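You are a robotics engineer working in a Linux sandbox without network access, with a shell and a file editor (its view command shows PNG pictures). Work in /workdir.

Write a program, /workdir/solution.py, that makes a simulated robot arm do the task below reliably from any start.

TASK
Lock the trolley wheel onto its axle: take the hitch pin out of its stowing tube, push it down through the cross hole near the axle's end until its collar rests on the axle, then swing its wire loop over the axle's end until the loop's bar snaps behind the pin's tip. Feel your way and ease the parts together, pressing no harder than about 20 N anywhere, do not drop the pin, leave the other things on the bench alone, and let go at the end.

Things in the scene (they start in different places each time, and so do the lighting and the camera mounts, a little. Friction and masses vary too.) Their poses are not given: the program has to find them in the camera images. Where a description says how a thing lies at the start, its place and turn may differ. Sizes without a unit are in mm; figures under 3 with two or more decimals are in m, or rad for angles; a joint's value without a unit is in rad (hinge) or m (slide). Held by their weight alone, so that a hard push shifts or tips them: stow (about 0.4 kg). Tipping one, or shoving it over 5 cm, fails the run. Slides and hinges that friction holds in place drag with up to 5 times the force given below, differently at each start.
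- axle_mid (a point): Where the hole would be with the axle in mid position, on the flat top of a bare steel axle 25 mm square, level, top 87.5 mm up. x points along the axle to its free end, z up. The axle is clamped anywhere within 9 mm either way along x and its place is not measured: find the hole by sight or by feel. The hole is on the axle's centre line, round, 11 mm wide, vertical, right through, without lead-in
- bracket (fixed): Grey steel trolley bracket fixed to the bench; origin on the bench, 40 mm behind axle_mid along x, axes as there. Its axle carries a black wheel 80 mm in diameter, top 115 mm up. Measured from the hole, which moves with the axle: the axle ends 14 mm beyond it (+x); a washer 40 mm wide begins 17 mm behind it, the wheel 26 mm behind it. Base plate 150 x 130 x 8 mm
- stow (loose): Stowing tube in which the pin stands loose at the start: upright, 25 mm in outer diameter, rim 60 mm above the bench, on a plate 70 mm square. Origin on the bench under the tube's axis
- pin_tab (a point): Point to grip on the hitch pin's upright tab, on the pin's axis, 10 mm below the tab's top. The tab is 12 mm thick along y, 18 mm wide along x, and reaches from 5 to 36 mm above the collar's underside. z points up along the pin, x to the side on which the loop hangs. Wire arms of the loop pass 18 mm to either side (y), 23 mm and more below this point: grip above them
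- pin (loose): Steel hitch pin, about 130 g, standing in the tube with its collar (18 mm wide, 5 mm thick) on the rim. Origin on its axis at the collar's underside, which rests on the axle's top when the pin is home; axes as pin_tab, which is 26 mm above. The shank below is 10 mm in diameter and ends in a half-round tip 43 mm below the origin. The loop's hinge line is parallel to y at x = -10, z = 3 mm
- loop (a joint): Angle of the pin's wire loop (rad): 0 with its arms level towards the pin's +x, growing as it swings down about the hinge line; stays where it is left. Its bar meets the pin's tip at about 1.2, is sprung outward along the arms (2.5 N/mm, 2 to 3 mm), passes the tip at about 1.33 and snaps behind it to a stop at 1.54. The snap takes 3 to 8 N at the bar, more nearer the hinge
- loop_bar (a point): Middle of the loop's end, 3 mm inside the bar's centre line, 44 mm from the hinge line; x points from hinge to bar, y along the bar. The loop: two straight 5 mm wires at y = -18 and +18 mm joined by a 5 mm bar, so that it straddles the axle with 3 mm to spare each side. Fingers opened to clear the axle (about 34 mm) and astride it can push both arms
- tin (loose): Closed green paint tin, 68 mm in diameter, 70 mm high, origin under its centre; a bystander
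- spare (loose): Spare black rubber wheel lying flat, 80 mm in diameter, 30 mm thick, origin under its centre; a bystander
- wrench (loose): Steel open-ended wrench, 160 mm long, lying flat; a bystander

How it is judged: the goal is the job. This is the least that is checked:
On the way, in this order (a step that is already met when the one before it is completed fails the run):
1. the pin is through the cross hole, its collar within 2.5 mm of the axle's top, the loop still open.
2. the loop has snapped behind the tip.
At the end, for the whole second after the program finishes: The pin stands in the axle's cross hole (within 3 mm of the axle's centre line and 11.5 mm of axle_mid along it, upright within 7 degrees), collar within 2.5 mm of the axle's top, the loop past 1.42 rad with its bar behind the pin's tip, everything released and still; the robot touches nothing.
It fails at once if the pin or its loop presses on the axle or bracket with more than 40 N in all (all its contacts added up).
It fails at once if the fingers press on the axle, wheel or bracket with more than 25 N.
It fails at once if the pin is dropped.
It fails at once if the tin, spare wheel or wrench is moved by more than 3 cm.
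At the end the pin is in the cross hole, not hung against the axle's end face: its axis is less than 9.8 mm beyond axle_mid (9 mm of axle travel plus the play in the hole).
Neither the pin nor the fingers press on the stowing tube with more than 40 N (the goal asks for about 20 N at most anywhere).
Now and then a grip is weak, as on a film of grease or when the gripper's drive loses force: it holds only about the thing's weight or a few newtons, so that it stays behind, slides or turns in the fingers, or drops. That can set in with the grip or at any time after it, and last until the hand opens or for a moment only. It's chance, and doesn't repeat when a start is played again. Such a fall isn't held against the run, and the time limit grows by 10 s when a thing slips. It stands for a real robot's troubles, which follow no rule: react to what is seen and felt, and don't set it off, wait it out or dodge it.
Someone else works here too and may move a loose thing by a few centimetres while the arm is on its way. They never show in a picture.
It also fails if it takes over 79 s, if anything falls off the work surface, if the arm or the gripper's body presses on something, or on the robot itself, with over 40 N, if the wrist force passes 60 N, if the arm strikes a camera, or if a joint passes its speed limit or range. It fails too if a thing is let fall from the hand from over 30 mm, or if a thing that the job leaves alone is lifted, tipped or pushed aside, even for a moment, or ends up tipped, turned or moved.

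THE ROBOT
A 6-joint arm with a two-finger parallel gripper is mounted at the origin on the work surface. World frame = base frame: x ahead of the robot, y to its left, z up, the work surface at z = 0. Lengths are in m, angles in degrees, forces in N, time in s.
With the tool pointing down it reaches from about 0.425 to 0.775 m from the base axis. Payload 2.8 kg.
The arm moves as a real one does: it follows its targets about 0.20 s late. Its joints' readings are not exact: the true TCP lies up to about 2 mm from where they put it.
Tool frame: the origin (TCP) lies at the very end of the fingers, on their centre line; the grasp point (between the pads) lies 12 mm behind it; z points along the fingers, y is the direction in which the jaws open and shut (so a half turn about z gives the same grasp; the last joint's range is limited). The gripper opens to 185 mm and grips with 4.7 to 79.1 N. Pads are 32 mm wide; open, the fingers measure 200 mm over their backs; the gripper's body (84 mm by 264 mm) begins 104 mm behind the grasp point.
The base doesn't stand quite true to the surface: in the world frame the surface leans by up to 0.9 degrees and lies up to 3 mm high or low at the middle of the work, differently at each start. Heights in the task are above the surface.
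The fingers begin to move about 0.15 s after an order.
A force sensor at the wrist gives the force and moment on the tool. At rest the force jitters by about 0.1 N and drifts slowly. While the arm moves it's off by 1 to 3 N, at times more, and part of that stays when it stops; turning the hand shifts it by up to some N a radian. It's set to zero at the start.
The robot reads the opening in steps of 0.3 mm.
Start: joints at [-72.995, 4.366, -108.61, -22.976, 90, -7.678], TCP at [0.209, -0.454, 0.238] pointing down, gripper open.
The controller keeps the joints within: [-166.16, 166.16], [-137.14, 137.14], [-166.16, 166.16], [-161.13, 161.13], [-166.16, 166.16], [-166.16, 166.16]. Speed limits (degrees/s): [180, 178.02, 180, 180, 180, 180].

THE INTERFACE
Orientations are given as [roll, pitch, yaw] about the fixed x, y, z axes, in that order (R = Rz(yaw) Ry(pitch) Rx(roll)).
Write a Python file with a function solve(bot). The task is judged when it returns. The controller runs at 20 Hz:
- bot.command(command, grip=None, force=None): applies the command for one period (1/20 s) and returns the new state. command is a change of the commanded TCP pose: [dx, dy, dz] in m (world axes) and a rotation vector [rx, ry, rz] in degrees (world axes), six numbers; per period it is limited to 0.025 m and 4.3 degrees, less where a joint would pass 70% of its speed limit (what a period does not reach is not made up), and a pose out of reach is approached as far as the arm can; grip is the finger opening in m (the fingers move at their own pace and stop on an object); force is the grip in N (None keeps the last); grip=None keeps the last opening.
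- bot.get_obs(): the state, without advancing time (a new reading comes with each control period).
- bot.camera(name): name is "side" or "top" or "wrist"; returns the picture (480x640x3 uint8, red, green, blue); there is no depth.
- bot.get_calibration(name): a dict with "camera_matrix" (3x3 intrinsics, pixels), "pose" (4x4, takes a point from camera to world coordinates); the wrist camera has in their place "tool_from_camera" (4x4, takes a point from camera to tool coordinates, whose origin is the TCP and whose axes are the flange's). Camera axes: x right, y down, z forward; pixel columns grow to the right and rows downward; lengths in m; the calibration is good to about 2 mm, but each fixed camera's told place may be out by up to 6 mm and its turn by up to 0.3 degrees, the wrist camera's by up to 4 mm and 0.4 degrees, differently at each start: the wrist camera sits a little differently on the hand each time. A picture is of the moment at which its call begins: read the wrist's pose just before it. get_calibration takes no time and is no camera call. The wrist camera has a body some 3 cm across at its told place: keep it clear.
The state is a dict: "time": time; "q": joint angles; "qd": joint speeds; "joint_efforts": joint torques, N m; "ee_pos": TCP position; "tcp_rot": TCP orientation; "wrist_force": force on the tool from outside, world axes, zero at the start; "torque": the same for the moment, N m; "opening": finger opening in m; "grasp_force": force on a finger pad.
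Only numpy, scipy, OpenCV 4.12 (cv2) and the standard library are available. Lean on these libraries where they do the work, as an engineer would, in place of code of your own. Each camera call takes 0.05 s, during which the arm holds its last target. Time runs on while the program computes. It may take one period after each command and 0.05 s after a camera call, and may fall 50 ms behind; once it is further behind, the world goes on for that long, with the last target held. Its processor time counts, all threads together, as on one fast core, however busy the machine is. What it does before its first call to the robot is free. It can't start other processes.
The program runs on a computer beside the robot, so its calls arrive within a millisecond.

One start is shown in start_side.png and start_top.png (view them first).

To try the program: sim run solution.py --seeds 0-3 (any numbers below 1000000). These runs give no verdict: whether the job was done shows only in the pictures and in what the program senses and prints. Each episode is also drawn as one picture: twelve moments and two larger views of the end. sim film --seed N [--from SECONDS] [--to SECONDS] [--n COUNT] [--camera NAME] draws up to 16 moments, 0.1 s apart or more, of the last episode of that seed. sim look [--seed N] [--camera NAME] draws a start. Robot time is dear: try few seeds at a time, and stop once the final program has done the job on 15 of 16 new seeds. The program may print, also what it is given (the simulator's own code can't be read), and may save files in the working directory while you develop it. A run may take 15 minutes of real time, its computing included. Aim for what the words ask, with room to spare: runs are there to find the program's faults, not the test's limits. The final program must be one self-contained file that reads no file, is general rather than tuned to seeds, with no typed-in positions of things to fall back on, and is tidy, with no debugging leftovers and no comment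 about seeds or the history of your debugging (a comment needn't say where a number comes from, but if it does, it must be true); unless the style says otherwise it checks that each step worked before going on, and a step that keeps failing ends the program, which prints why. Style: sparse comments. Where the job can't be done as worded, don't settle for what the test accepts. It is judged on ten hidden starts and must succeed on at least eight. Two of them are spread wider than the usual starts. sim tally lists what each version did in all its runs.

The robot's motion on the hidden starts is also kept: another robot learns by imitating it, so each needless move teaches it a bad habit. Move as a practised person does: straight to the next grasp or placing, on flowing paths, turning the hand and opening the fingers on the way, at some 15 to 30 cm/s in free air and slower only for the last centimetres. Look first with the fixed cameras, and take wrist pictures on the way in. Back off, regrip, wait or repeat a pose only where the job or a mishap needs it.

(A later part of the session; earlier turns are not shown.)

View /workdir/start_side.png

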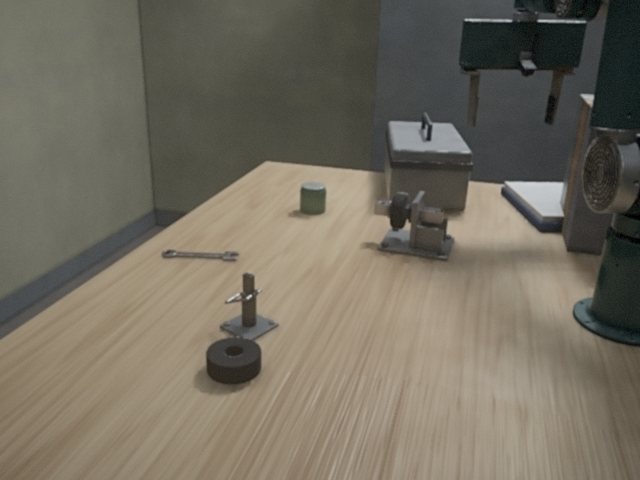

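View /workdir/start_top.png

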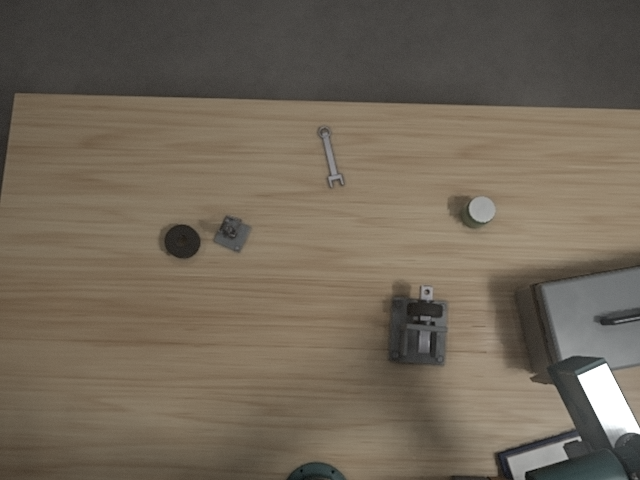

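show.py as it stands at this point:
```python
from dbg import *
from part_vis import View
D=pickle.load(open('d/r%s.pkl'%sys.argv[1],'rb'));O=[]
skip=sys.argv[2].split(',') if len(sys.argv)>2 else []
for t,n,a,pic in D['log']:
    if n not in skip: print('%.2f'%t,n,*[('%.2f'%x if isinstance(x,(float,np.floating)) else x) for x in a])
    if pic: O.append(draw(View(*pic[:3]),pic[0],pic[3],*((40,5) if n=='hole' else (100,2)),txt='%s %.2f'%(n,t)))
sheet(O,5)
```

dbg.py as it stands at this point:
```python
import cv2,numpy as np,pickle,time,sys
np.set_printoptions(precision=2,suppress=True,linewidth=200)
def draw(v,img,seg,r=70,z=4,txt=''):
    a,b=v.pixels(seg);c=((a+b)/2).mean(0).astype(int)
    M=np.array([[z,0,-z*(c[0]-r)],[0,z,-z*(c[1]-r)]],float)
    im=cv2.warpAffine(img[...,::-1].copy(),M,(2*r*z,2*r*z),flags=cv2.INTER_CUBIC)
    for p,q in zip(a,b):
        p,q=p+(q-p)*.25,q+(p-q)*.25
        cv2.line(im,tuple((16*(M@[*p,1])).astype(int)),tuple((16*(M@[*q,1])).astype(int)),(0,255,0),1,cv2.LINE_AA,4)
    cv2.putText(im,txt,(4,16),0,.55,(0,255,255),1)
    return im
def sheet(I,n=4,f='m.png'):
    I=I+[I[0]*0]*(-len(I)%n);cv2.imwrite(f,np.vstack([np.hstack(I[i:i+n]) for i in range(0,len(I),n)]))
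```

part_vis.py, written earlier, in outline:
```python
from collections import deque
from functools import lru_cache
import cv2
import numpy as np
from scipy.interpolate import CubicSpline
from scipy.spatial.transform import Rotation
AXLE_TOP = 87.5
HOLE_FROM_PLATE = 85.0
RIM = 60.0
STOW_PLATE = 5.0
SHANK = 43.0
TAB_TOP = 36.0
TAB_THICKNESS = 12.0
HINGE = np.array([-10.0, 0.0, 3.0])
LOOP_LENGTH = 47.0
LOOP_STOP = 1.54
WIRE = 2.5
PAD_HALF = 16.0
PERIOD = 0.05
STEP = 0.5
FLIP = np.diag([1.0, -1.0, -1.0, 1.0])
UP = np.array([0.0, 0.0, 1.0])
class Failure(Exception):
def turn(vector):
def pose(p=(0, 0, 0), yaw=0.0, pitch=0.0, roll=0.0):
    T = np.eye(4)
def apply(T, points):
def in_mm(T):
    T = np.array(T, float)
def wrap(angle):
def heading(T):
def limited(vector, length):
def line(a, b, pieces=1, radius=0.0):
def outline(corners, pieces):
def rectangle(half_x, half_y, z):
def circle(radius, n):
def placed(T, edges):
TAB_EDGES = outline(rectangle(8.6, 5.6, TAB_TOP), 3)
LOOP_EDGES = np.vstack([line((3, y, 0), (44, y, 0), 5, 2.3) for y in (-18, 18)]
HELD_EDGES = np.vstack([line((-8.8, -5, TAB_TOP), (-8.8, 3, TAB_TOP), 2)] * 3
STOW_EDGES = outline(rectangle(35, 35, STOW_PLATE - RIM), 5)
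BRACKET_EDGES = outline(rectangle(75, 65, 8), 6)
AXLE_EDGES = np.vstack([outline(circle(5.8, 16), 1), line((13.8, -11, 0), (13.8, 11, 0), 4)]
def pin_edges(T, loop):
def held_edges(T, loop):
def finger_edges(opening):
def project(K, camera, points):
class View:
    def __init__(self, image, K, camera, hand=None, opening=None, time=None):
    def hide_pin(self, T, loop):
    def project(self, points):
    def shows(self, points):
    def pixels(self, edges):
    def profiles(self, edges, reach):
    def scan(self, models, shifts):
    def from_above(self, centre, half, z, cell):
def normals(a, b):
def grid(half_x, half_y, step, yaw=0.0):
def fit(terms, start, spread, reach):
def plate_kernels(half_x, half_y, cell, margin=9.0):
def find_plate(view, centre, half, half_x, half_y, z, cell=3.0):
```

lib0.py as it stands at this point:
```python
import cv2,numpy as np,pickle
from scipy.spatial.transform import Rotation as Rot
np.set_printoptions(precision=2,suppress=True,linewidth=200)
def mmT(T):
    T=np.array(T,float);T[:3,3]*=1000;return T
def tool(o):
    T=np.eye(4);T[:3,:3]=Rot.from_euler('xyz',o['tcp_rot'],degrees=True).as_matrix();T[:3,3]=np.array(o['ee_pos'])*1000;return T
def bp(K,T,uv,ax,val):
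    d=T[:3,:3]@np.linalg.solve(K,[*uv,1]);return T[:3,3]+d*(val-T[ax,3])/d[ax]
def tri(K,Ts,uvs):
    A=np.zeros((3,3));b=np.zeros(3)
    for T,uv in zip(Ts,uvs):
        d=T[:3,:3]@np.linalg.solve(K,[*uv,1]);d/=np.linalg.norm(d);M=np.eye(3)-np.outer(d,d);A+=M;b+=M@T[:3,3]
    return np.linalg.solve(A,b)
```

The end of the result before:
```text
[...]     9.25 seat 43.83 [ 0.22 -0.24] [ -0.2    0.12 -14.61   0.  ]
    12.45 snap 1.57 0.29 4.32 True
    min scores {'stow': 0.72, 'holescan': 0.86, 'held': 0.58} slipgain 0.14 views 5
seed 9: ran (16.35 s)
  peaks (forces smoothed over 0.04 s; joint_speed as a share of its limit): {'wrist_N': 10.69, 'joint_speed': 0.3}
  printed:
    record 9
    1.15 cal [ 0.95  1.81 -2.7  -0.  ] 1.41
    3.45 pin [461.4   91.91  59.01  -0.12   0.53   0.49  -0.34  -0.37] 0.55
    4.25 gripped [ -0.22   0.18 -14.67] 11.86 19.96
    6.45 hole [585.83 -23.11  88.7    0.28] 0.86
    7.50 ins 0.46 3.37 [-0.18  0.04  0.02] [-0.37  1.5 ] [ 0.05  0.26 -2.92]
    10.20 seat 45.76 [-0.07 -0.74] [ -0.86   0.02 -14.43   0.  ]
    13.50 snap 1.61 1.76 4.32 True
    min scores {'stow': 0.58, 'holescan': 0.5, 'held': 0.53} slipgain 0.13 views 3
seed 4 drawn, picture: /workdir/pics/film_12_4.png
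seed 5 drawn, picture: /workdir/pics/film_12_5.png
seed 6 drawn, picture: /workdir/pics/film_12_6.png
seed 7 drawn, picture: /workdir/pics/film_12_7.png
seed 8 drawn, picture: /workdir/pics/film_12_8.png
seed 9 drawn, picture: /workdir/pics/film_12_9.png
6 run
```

```bash
cd /workdir; python3 show.py 9 stow,loop,ins | tail -42; cat > ends.py <<'E'
from dbg import *
O=[]
for n in sys.argv[1:]:
    D=pickle.load(open('d/r%s.pkl'%n,'rb'));im=D['pics'][-1][2][...,::-1]
    L={l[1]:l for l in D['log']};print(n,L['pin'][2][0][:2]-L['survey'][2][1][:2],L['hole'][2][0]-L['survey'][2][0])
    O.append(cv2.resize(im[255:405,270:420],None,fx=3,fy=3,interpolation=cv2.INTER_CUBIC))
sheet(O,4,'m2.png')
E
python3 ends.py 2 3 4 5 6 7 8 9; sim film --seed 9 --from 9.5 --to 15 --n 12
```

View /workdir/m.png

View /workdir/m2.png

```text
0.00 survey [582.24 -24.12  87.5    0.27] [465.    96.    60.     0.52]
1.15 cal [ 0.95  1.81 -2.7  -0.  ] 1.41
1.95 pin [459.34  90.27  59.45  -0.13   0.38   0.49  -0.12   0.04] 0.63
2.20 pin [459.28  91.62  59.07  -0.09   0.45   0.48  -0.19  -0.04] 0.57
2.45 pin [459.28  92.98  57.68  -0.13   0.44   0.49  -0.03  -0.31] 0.51
2.70 pin [460.72  93.2   55.44  -0.12   0.42   0.48  -0.12   0.12] 0.51
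2.95 pin [461.14  92.3   57.35  -0.12   0.43   0.48  -0.24  -0.09] 0.49
3.20 pin [461.18  91.99  58.07  -0.12   0.41   0.49  -0.34  -0.08] 0.49
3.45 pin [461.4   91.91  59.01  -0.12   0.53   0.49  -0.34  -0.37] 0.55
3.90 close
4.25 gripped [ -0.22   0.18 -14.67] 11.86 19.96
4.30 held [  0.12  -0.1  -14.77   0.     0.56] 0.51 [  0.28  -0.04 -14.33   0.07   0.51] 0.60 0.63
4.55 held [  0.14  -0.13 -14.75   0.     0.56] 0.55 [  0.03  -0.1  -14.09   0.04   0.52] 0.59 0.60
4.80 held [  0.11  -0.2  -14.68   0.     0.56] 0.46 [  0.74  -0.15 -14.52  -0.06   0.58] 0.59 0.59
5.05 held [ -0.51  -0.06 -14.58   0.     0.53] 0.51 [  0.5    0.01 -11.21   0.02   0.54] 0.60 0.68
5.15 holescan 0.80 0.57 [2.59 1.14 0.  ]
5.30 held [ -0.7   -0.19 -14.48   0.     0.51] 0.64 [  0.66   0.07 -10.9    0.02   0.54] 0.73 0.67
5.40 holescan 1.00 0.50 [4.56 0.03 0.  ]
5.55 held [ -0.76  -0.02 -14.46   0.     0.51] 0.73 [  0.17   0.05 -11.95   0.02   0.52] 0.79 0.75
5.65 holescan 1.00 0.62 [3.57 0.59 0.  ]
5.70 hole [586.26 -23.5   86.99   0.28] 0.74
5.80 held [ -0.72  -0.04 -14.42   0.     0.51] 0.52 [  0.34   0.06 -11.82   0.02   0.53] 0.58 0.70
6.05 held [ -0.4    0.04 -14.55   0.     0.53] 0.52 [ -0.48  -0.   -16.18   0.     0.53] 0.57 0.53
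6.15 holescan 0.87 0.74 [-0.49  0.28  0.  ]
6.20 hole [586.02 -23.23  88.     0.28] 0.79
6.30 held [ -0.74   0.17 -14.49   0.     0.51] 0.57 [ -0.29   0.17 -14.17   0.01   0.52] 0.62 0.66
6.40 holescan 0.87 0.79 [-0.5  0.5  0. ]
6.45 hole [585.83 -23.11  88.7    0.28] 0.86
6.55 held [ -0.72   0.02 -14.43   0.     0.51] 0.62 [ -0.33   0.03 -12.24   0.     0.51] 0.63 0.55
6.70 insert
6.80 held [ -1.03  -0.01 -14.39   0.     0.49] 0.62 [ -0.32   0.03 -12.54   0.02   0.51] 0.63 0.54
10.20 seat 45.76 [-0.07 -0.74] [ -0.86   0.02 -14.43   0.  ]
13.50 snap 1.61 1.76 4.32 True
2 [-2.26  3.87] [ 2.18  3.12 -6.01  0.02]
3 [-4.98 -3.1 ] [-5.79 -1.57  4.52  0.05]
4 [1.98 3.05] [ 9.12 -0.11  1.37 -0.01]
5 [ 3.65 -1.27] [13.78 -1.73 -0.37  0.  ]
6 [ 1.49 -1.81] [ 6.32 -7.36 -5.86 -0.  ]
7 [-1.77 -1.79] [ 0.52 -1.4  -4.87  0.01]
8 [-0.45  3.05] [ 3.2   4.11 -1.93 -0.  ]
9 [-3.6  -4.09] [3.59 1.01 1.2  0.01]
picture: /workdir/pics/part_0_9.png
```

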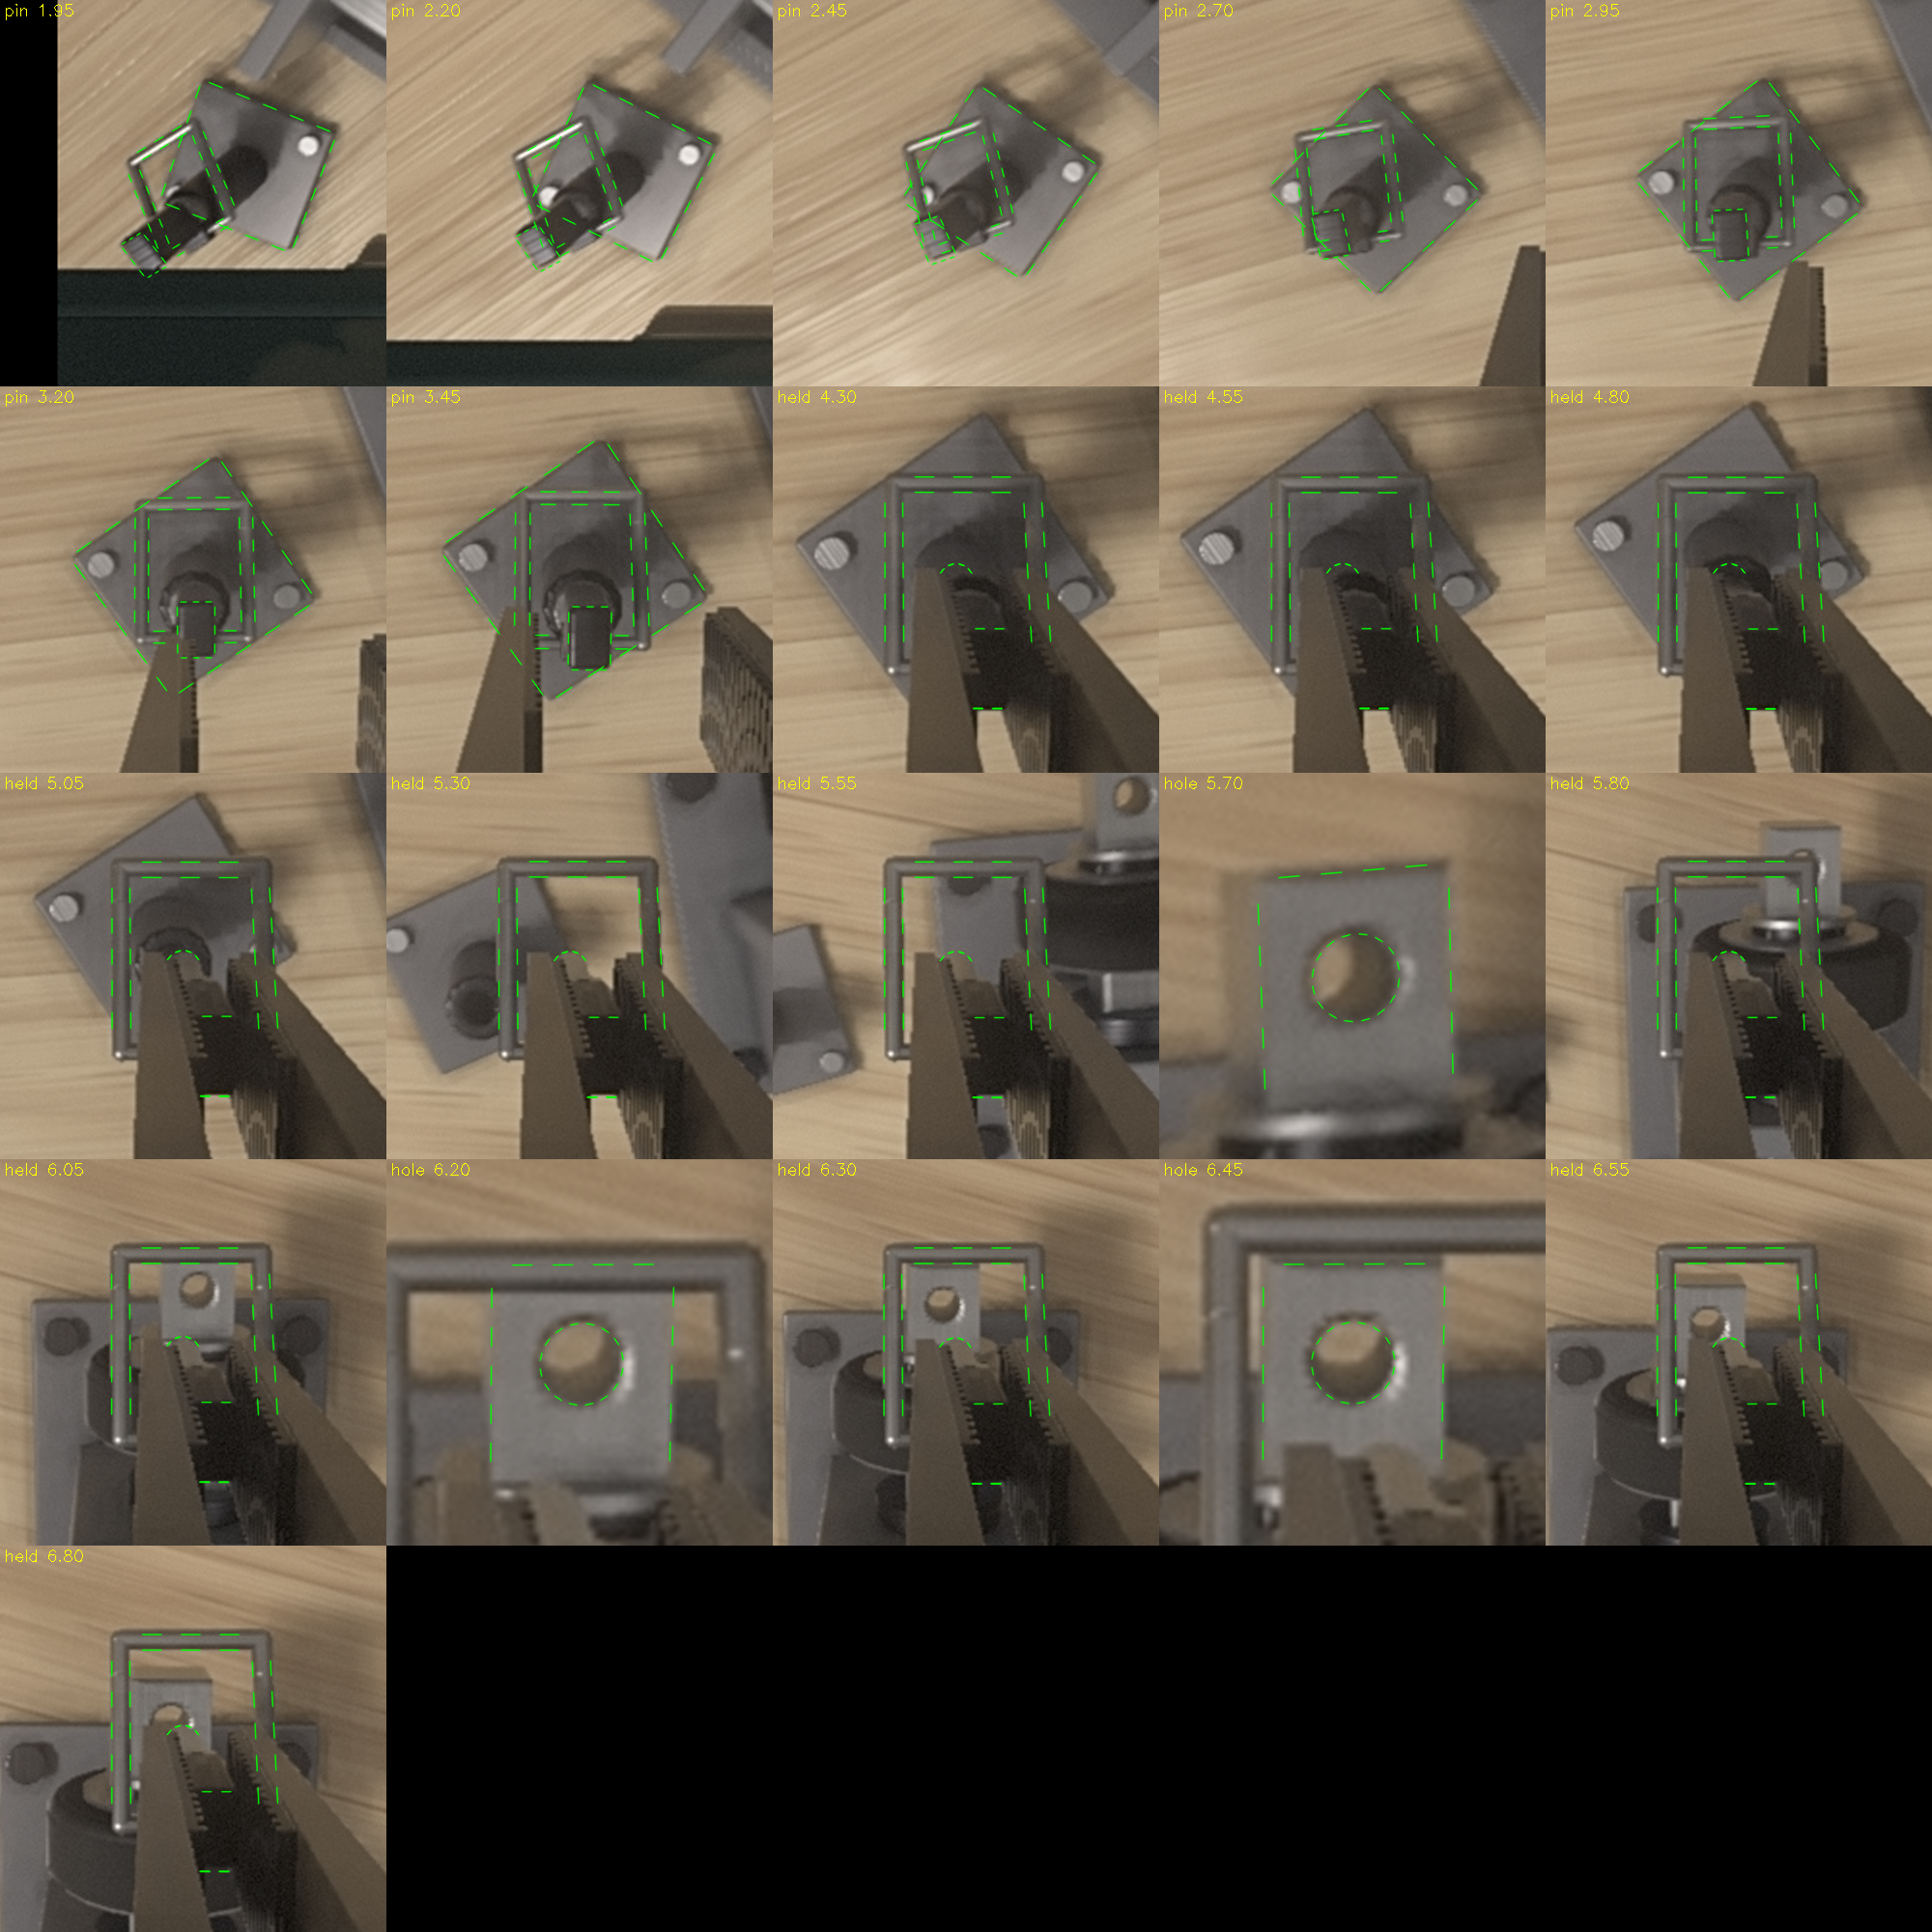

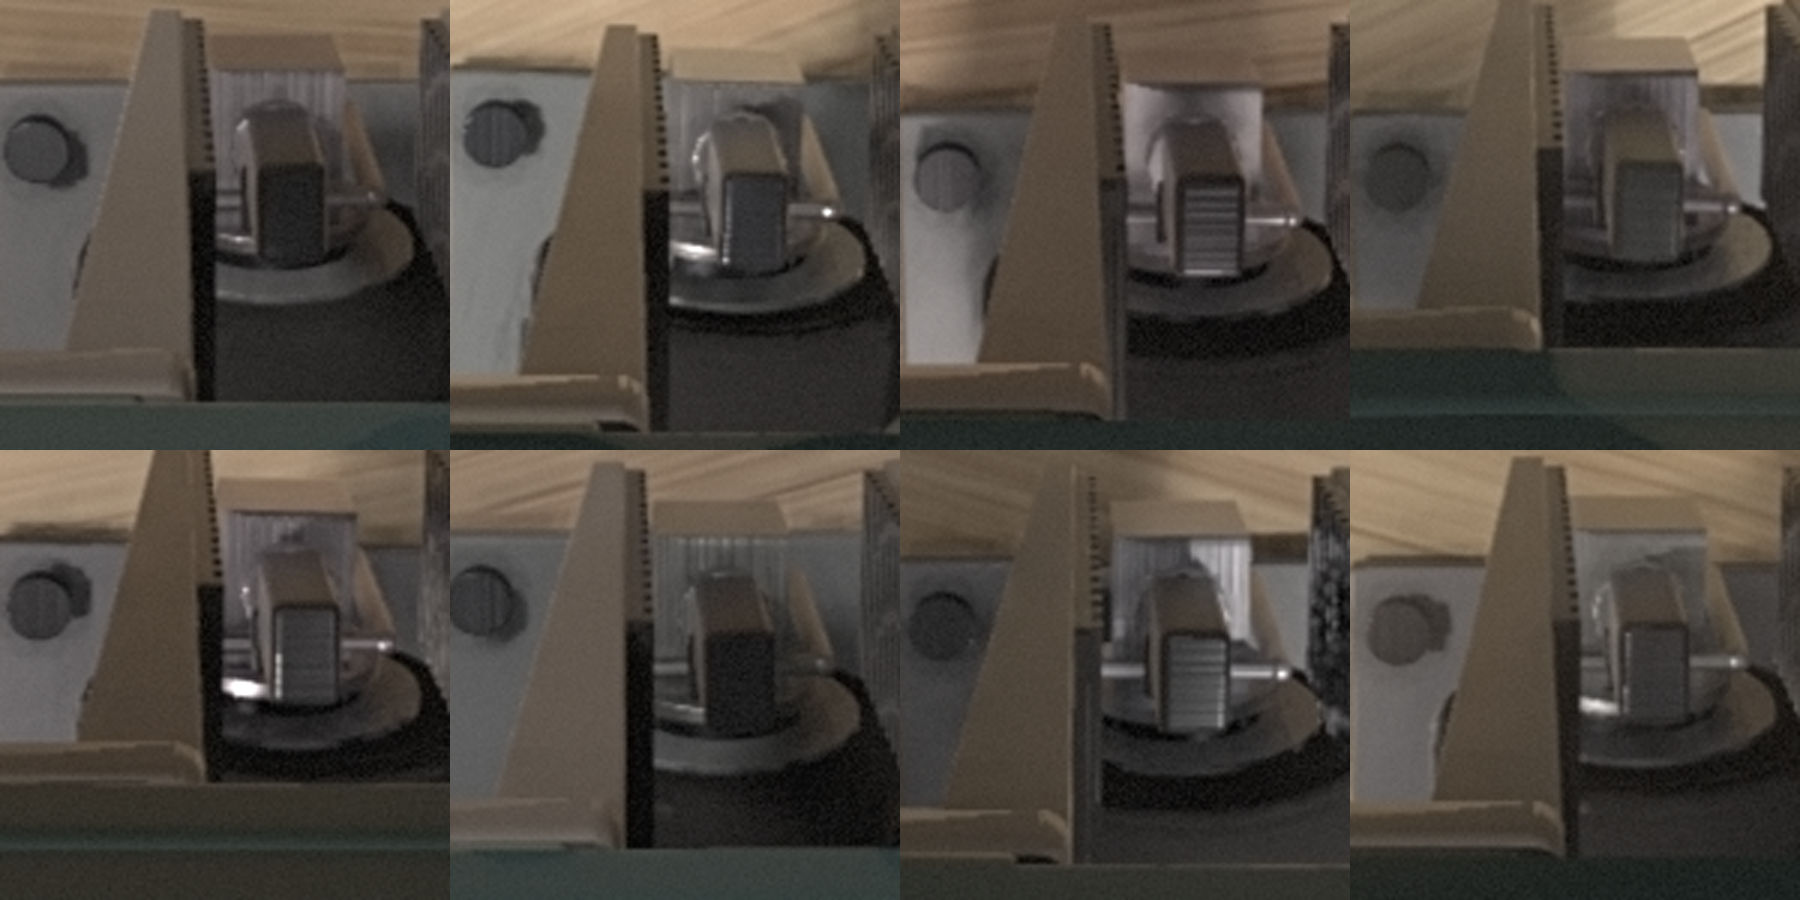

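```bash
cd /workdir; cat > lat.py <<'E'
from dbg import *
from part_vis import *
from lib0 import tool
from scipy.optimize import least_squares
R=[]
for n in range(2,10):
    D=pickle.load(open('d/r%s.pkl'%n,'rb'));S=D['states'];ts=np.array([o['time'] for o in S]);P=np.array([o['ee_pos'] for o in S])*1e3
    yw=np.unwrap(np.radians([o['tcp_rot'][2] for o in S]))
    V=np.gradient(P,ts,axis=0);W=np.gradient(yw,ts)
    for name,E in (('pin',STOW_EDGES),('hole',AXLE_EDGES)):
        L=[l for l in D['log'] if l[1]==name];fin=L[-1][2][0];rays=[]
        for l in L:
            im,K,cam,_=l[3];o=[p[1] for p in D['pics'] if p[2] is im][0];H=tool(o)@FLIP
            v=View(im,K,cam,H,o['opening']*1e3);yaw=fin[5] if name=='pin' else fin[3]
            p=np.r_[fin[:2],yaw]
            for _ in range(2):p,q=fit([(v,lambda p:placed(pose((p[0],p[1],fin[2]),p[2]),E))],p,(1,1,.02),5)
            pt=np.r_[p[:2],fin[2]-(55 if name=='pin' else 0)];i=np.argmin(abs(ts-o['time']))
            vel=V[i]+W[i]*np.cross([0,0,1],pt-H[:3,3]);d=(pt-cam[:3,3]);d/=d[2]
            rays.append((pt,d,vel,H,np.linalg.norm(pt-cam[:3,3])))
        R.append((n,name,rays))
def res(g,show=False):
    out=[]
    for n,name,rays in R:
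        A=[];b=[]
        for pt,d,vel,H,r in rays:
            q=pt+vel*g[0]/1e3+g[1]*np.r_[np.tanh(vel[:2]/20),0]
            for k in (0,1):
                a=np.zeros(3);a[k]=1;a[2]=-d[k];A.append(a);b.append(q[k]-d[k]*q[2])
        A,b=np.array(A),np.array(b);x=np.linalg.lstsq(A,b,rcond=None)[0];out+=list(A@x-b)
        if show:print(n,name,x+[0,0,55*(name=='pin')],(A@x-b))
    return np.array(out)
print(res([0,0],1).std());r=least_squares(res,[0,0],loss='soft_l1',f_scale=.3);print(r.x,res(r.x).std())
r=least_squares(lambda g:res([g[0],0]),[0],loss='soft_l1',f_scale=.3);print(r.x,res([r.x[0],0],1).std())
E
python3 lat.py
```

```text
2 pin [529.51  88.7   57.42] [ 1.22 -0.64  0.6  -0.18 -0.17 -0.1  -0.5  -0.07 -0.48  0.16 -0.33  0.42 -0.34  0.42]
2 hole [ 553.55 -191.56   80.8 ] [-0.66 -0.12 -0.05  0.04  0.02 -0.13  0.19  0.07  0.05  0.17  0.47 -0.03]
3 pin [ 436.33 -194.51   57.85] [ 0.5  -0.33 -0.04 -0.18 -0.28  0.12 -0.17  0.39]
3 hole [575.98 191.14  88.96] [ 0.13  0.18 -0.05 -0.08  0.02 -0.4   0.03 -0.21 -0.    0.19 -0.06  0.17 -0.07  0.16]
4 pin [ 526.   -149.35   63.13] [ 0.17  0.28 -0.04 -0.03 -0.12 -0.36 -0.44 -0.42  0.12  0.85  0.3  -0.32]
4 hole [560.   130.65  88.97] [ 0.51 -0.09  0.18 -0.    0.03  0.07 -0.08 -0.01 -0.63  0.04]
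5 pin [ 464.95 -145.49   63.59] [-0.54 -0.3   0.16  0.72  0.44  0.    0.1  -0.21 -0.16 -0.22]
5 hole [713.72 118.93  86.52] [-0.01  0.03 -0.17  0.07  0.2  -0.05 -0.03 -0.05]
6 pin [601.79  43.36  60.06] [-0.16  0.34 -0.26  0.15 -0.53 -0.19  0.42  0.23  0.63 -0.25 -0.11 -0.28]
6 hole [ 506.52 -232.71   81.19] [-0.05  0.02 -0.32  0.07  0.37 -0.09]
7 pin [535.87 170.48  59.38] [ 0.34  0.46 -0.86  0.37 -0.23 -1.26  0.55  0.21 -0.15  0.03  0.35  0.19]
7 hole [ 420.77 -197.19   82.98] [-0.42  0.16 -0.32  0.02  0.19  0.02  0.29 -0.26  0.25  0.07]
8 pin [ 491.37 -236.86   57.83] [ 0.19  0.32 -0.18 -0.23 -0.47  0.33 -0.43  0.27  0.89 -0.69]
8 hole [450.18 159.54  85.63] [ 0.54  0.14  0.32 -0.01 -0.1  -0.06 -0.34 -0.04 -0.42 -0.03]
9 pin [460.72  91.63  59.94] [ 0.31  0.29 -0.12 -0.47  0.88 -0.05  0.13 -0.21 -0.51  0.19 -0.46  0.13 -0.24  0.13]
9 hole [586.63 -22.64  90.18] [-0.01 -0.08 -0.64 -0.23  0.65  0.31]
0.3449243162340005
[-2.8  -0.19] 0.31509672497411323
2 pin [529.14  88.55  56.19] [ 0.69 -0.58  0.31  0.01  0.06  0.01 -0.1  -0.   -0.24  0.15 -0.33  0.27 -0.39  0.13]
2 hole [ 552.87 -191.78   77.97] [-0.51 -0.04 -0.09 -0.08 -0.08 -0.17  0.21  0.03  0.02  0.24  0.45  0.02]
3 pin [ 435.88 -194.81   56.39] [ 0.28 -0.24  0.01 -0.02 -0.18  0.08 -0.11  0.18]
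3 hole [575.56 191.03  87.43] [ 0.06  0.02 -0.03  0.04  0.04 -0.19  0.04 -0.12  0.03  0.17 -0.06  0.05 -0.08  0.02]
4 pin [ 525.63 -149.61   62.2 ] [-0.06  0.31 -0.09  0.13 -0.05 -0.23 -0.29 -0.38  0.21  0.74  0.29 -0.57]
4 hole [559.77 130.32  87.73] [ 0.28 -0.18  0.09  0.11  0.08  0.22 -0.   -0.02 -0.45 -0.12]
5 pin [ 464.62 -145.79   62.55] [-0.7  -0.33  0.17  0.84  0.45  0.15  0.19 -0.24 -0.11 -0.42]
5 hole [713.21 118.6   85.82] [-0.06 -0.   -0.15  0.13  0.29  0.   -0.08 -0.13]
6 pin [601.39  43.13  59.15] [-0.48  0.45 -0.41  0.33 -0.32 -0.22  0.65  0.23  0.67 -0.31 -0.11 -0.49]
6 hole [ 506.08 -232.55   79.3 ] [ 0.02  0.05 -0.41 -0.    0.4  -0.05]
7 pin [535.68 170.04  58.65] [ 0.14  0.43 -0.99  0.46 -0.29 -1.15  0.65  0.33 -0.03 -0.02  0.53 -0.05]
7 hole [ 420.5  -197.     81.49] [-0.43  0.29 -0.38 -0.1   0.14 -0.11  0.31 -0.27  0.36  0.19]
8 pin [ 490.91 -236.83   56.18] [-0.01  0.41 -0.08 -0.07 -0.35  0.35 -0.41  0.19  0.85 -0.88]
8 hole [450.39 159.03  85.05] [ 0.18  0.    0.18 -0.01 -0.07  0.08 -0.19  0.06 -0.09 -0.13]
9 pin [460.61  91.26  59.07] [ 0.22  0.16 -0.23 -0.43  0.64  0.11  0.1  -0.02 -0.38  0.27 -0.29  0.03 -0.06 -0.11]
9 hole [586.03 -22.94  87.28] [ 0.02 -0.04 -0.63 -0.28  0.6   0.32]
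[-3.38] 0.3201676888394238
```

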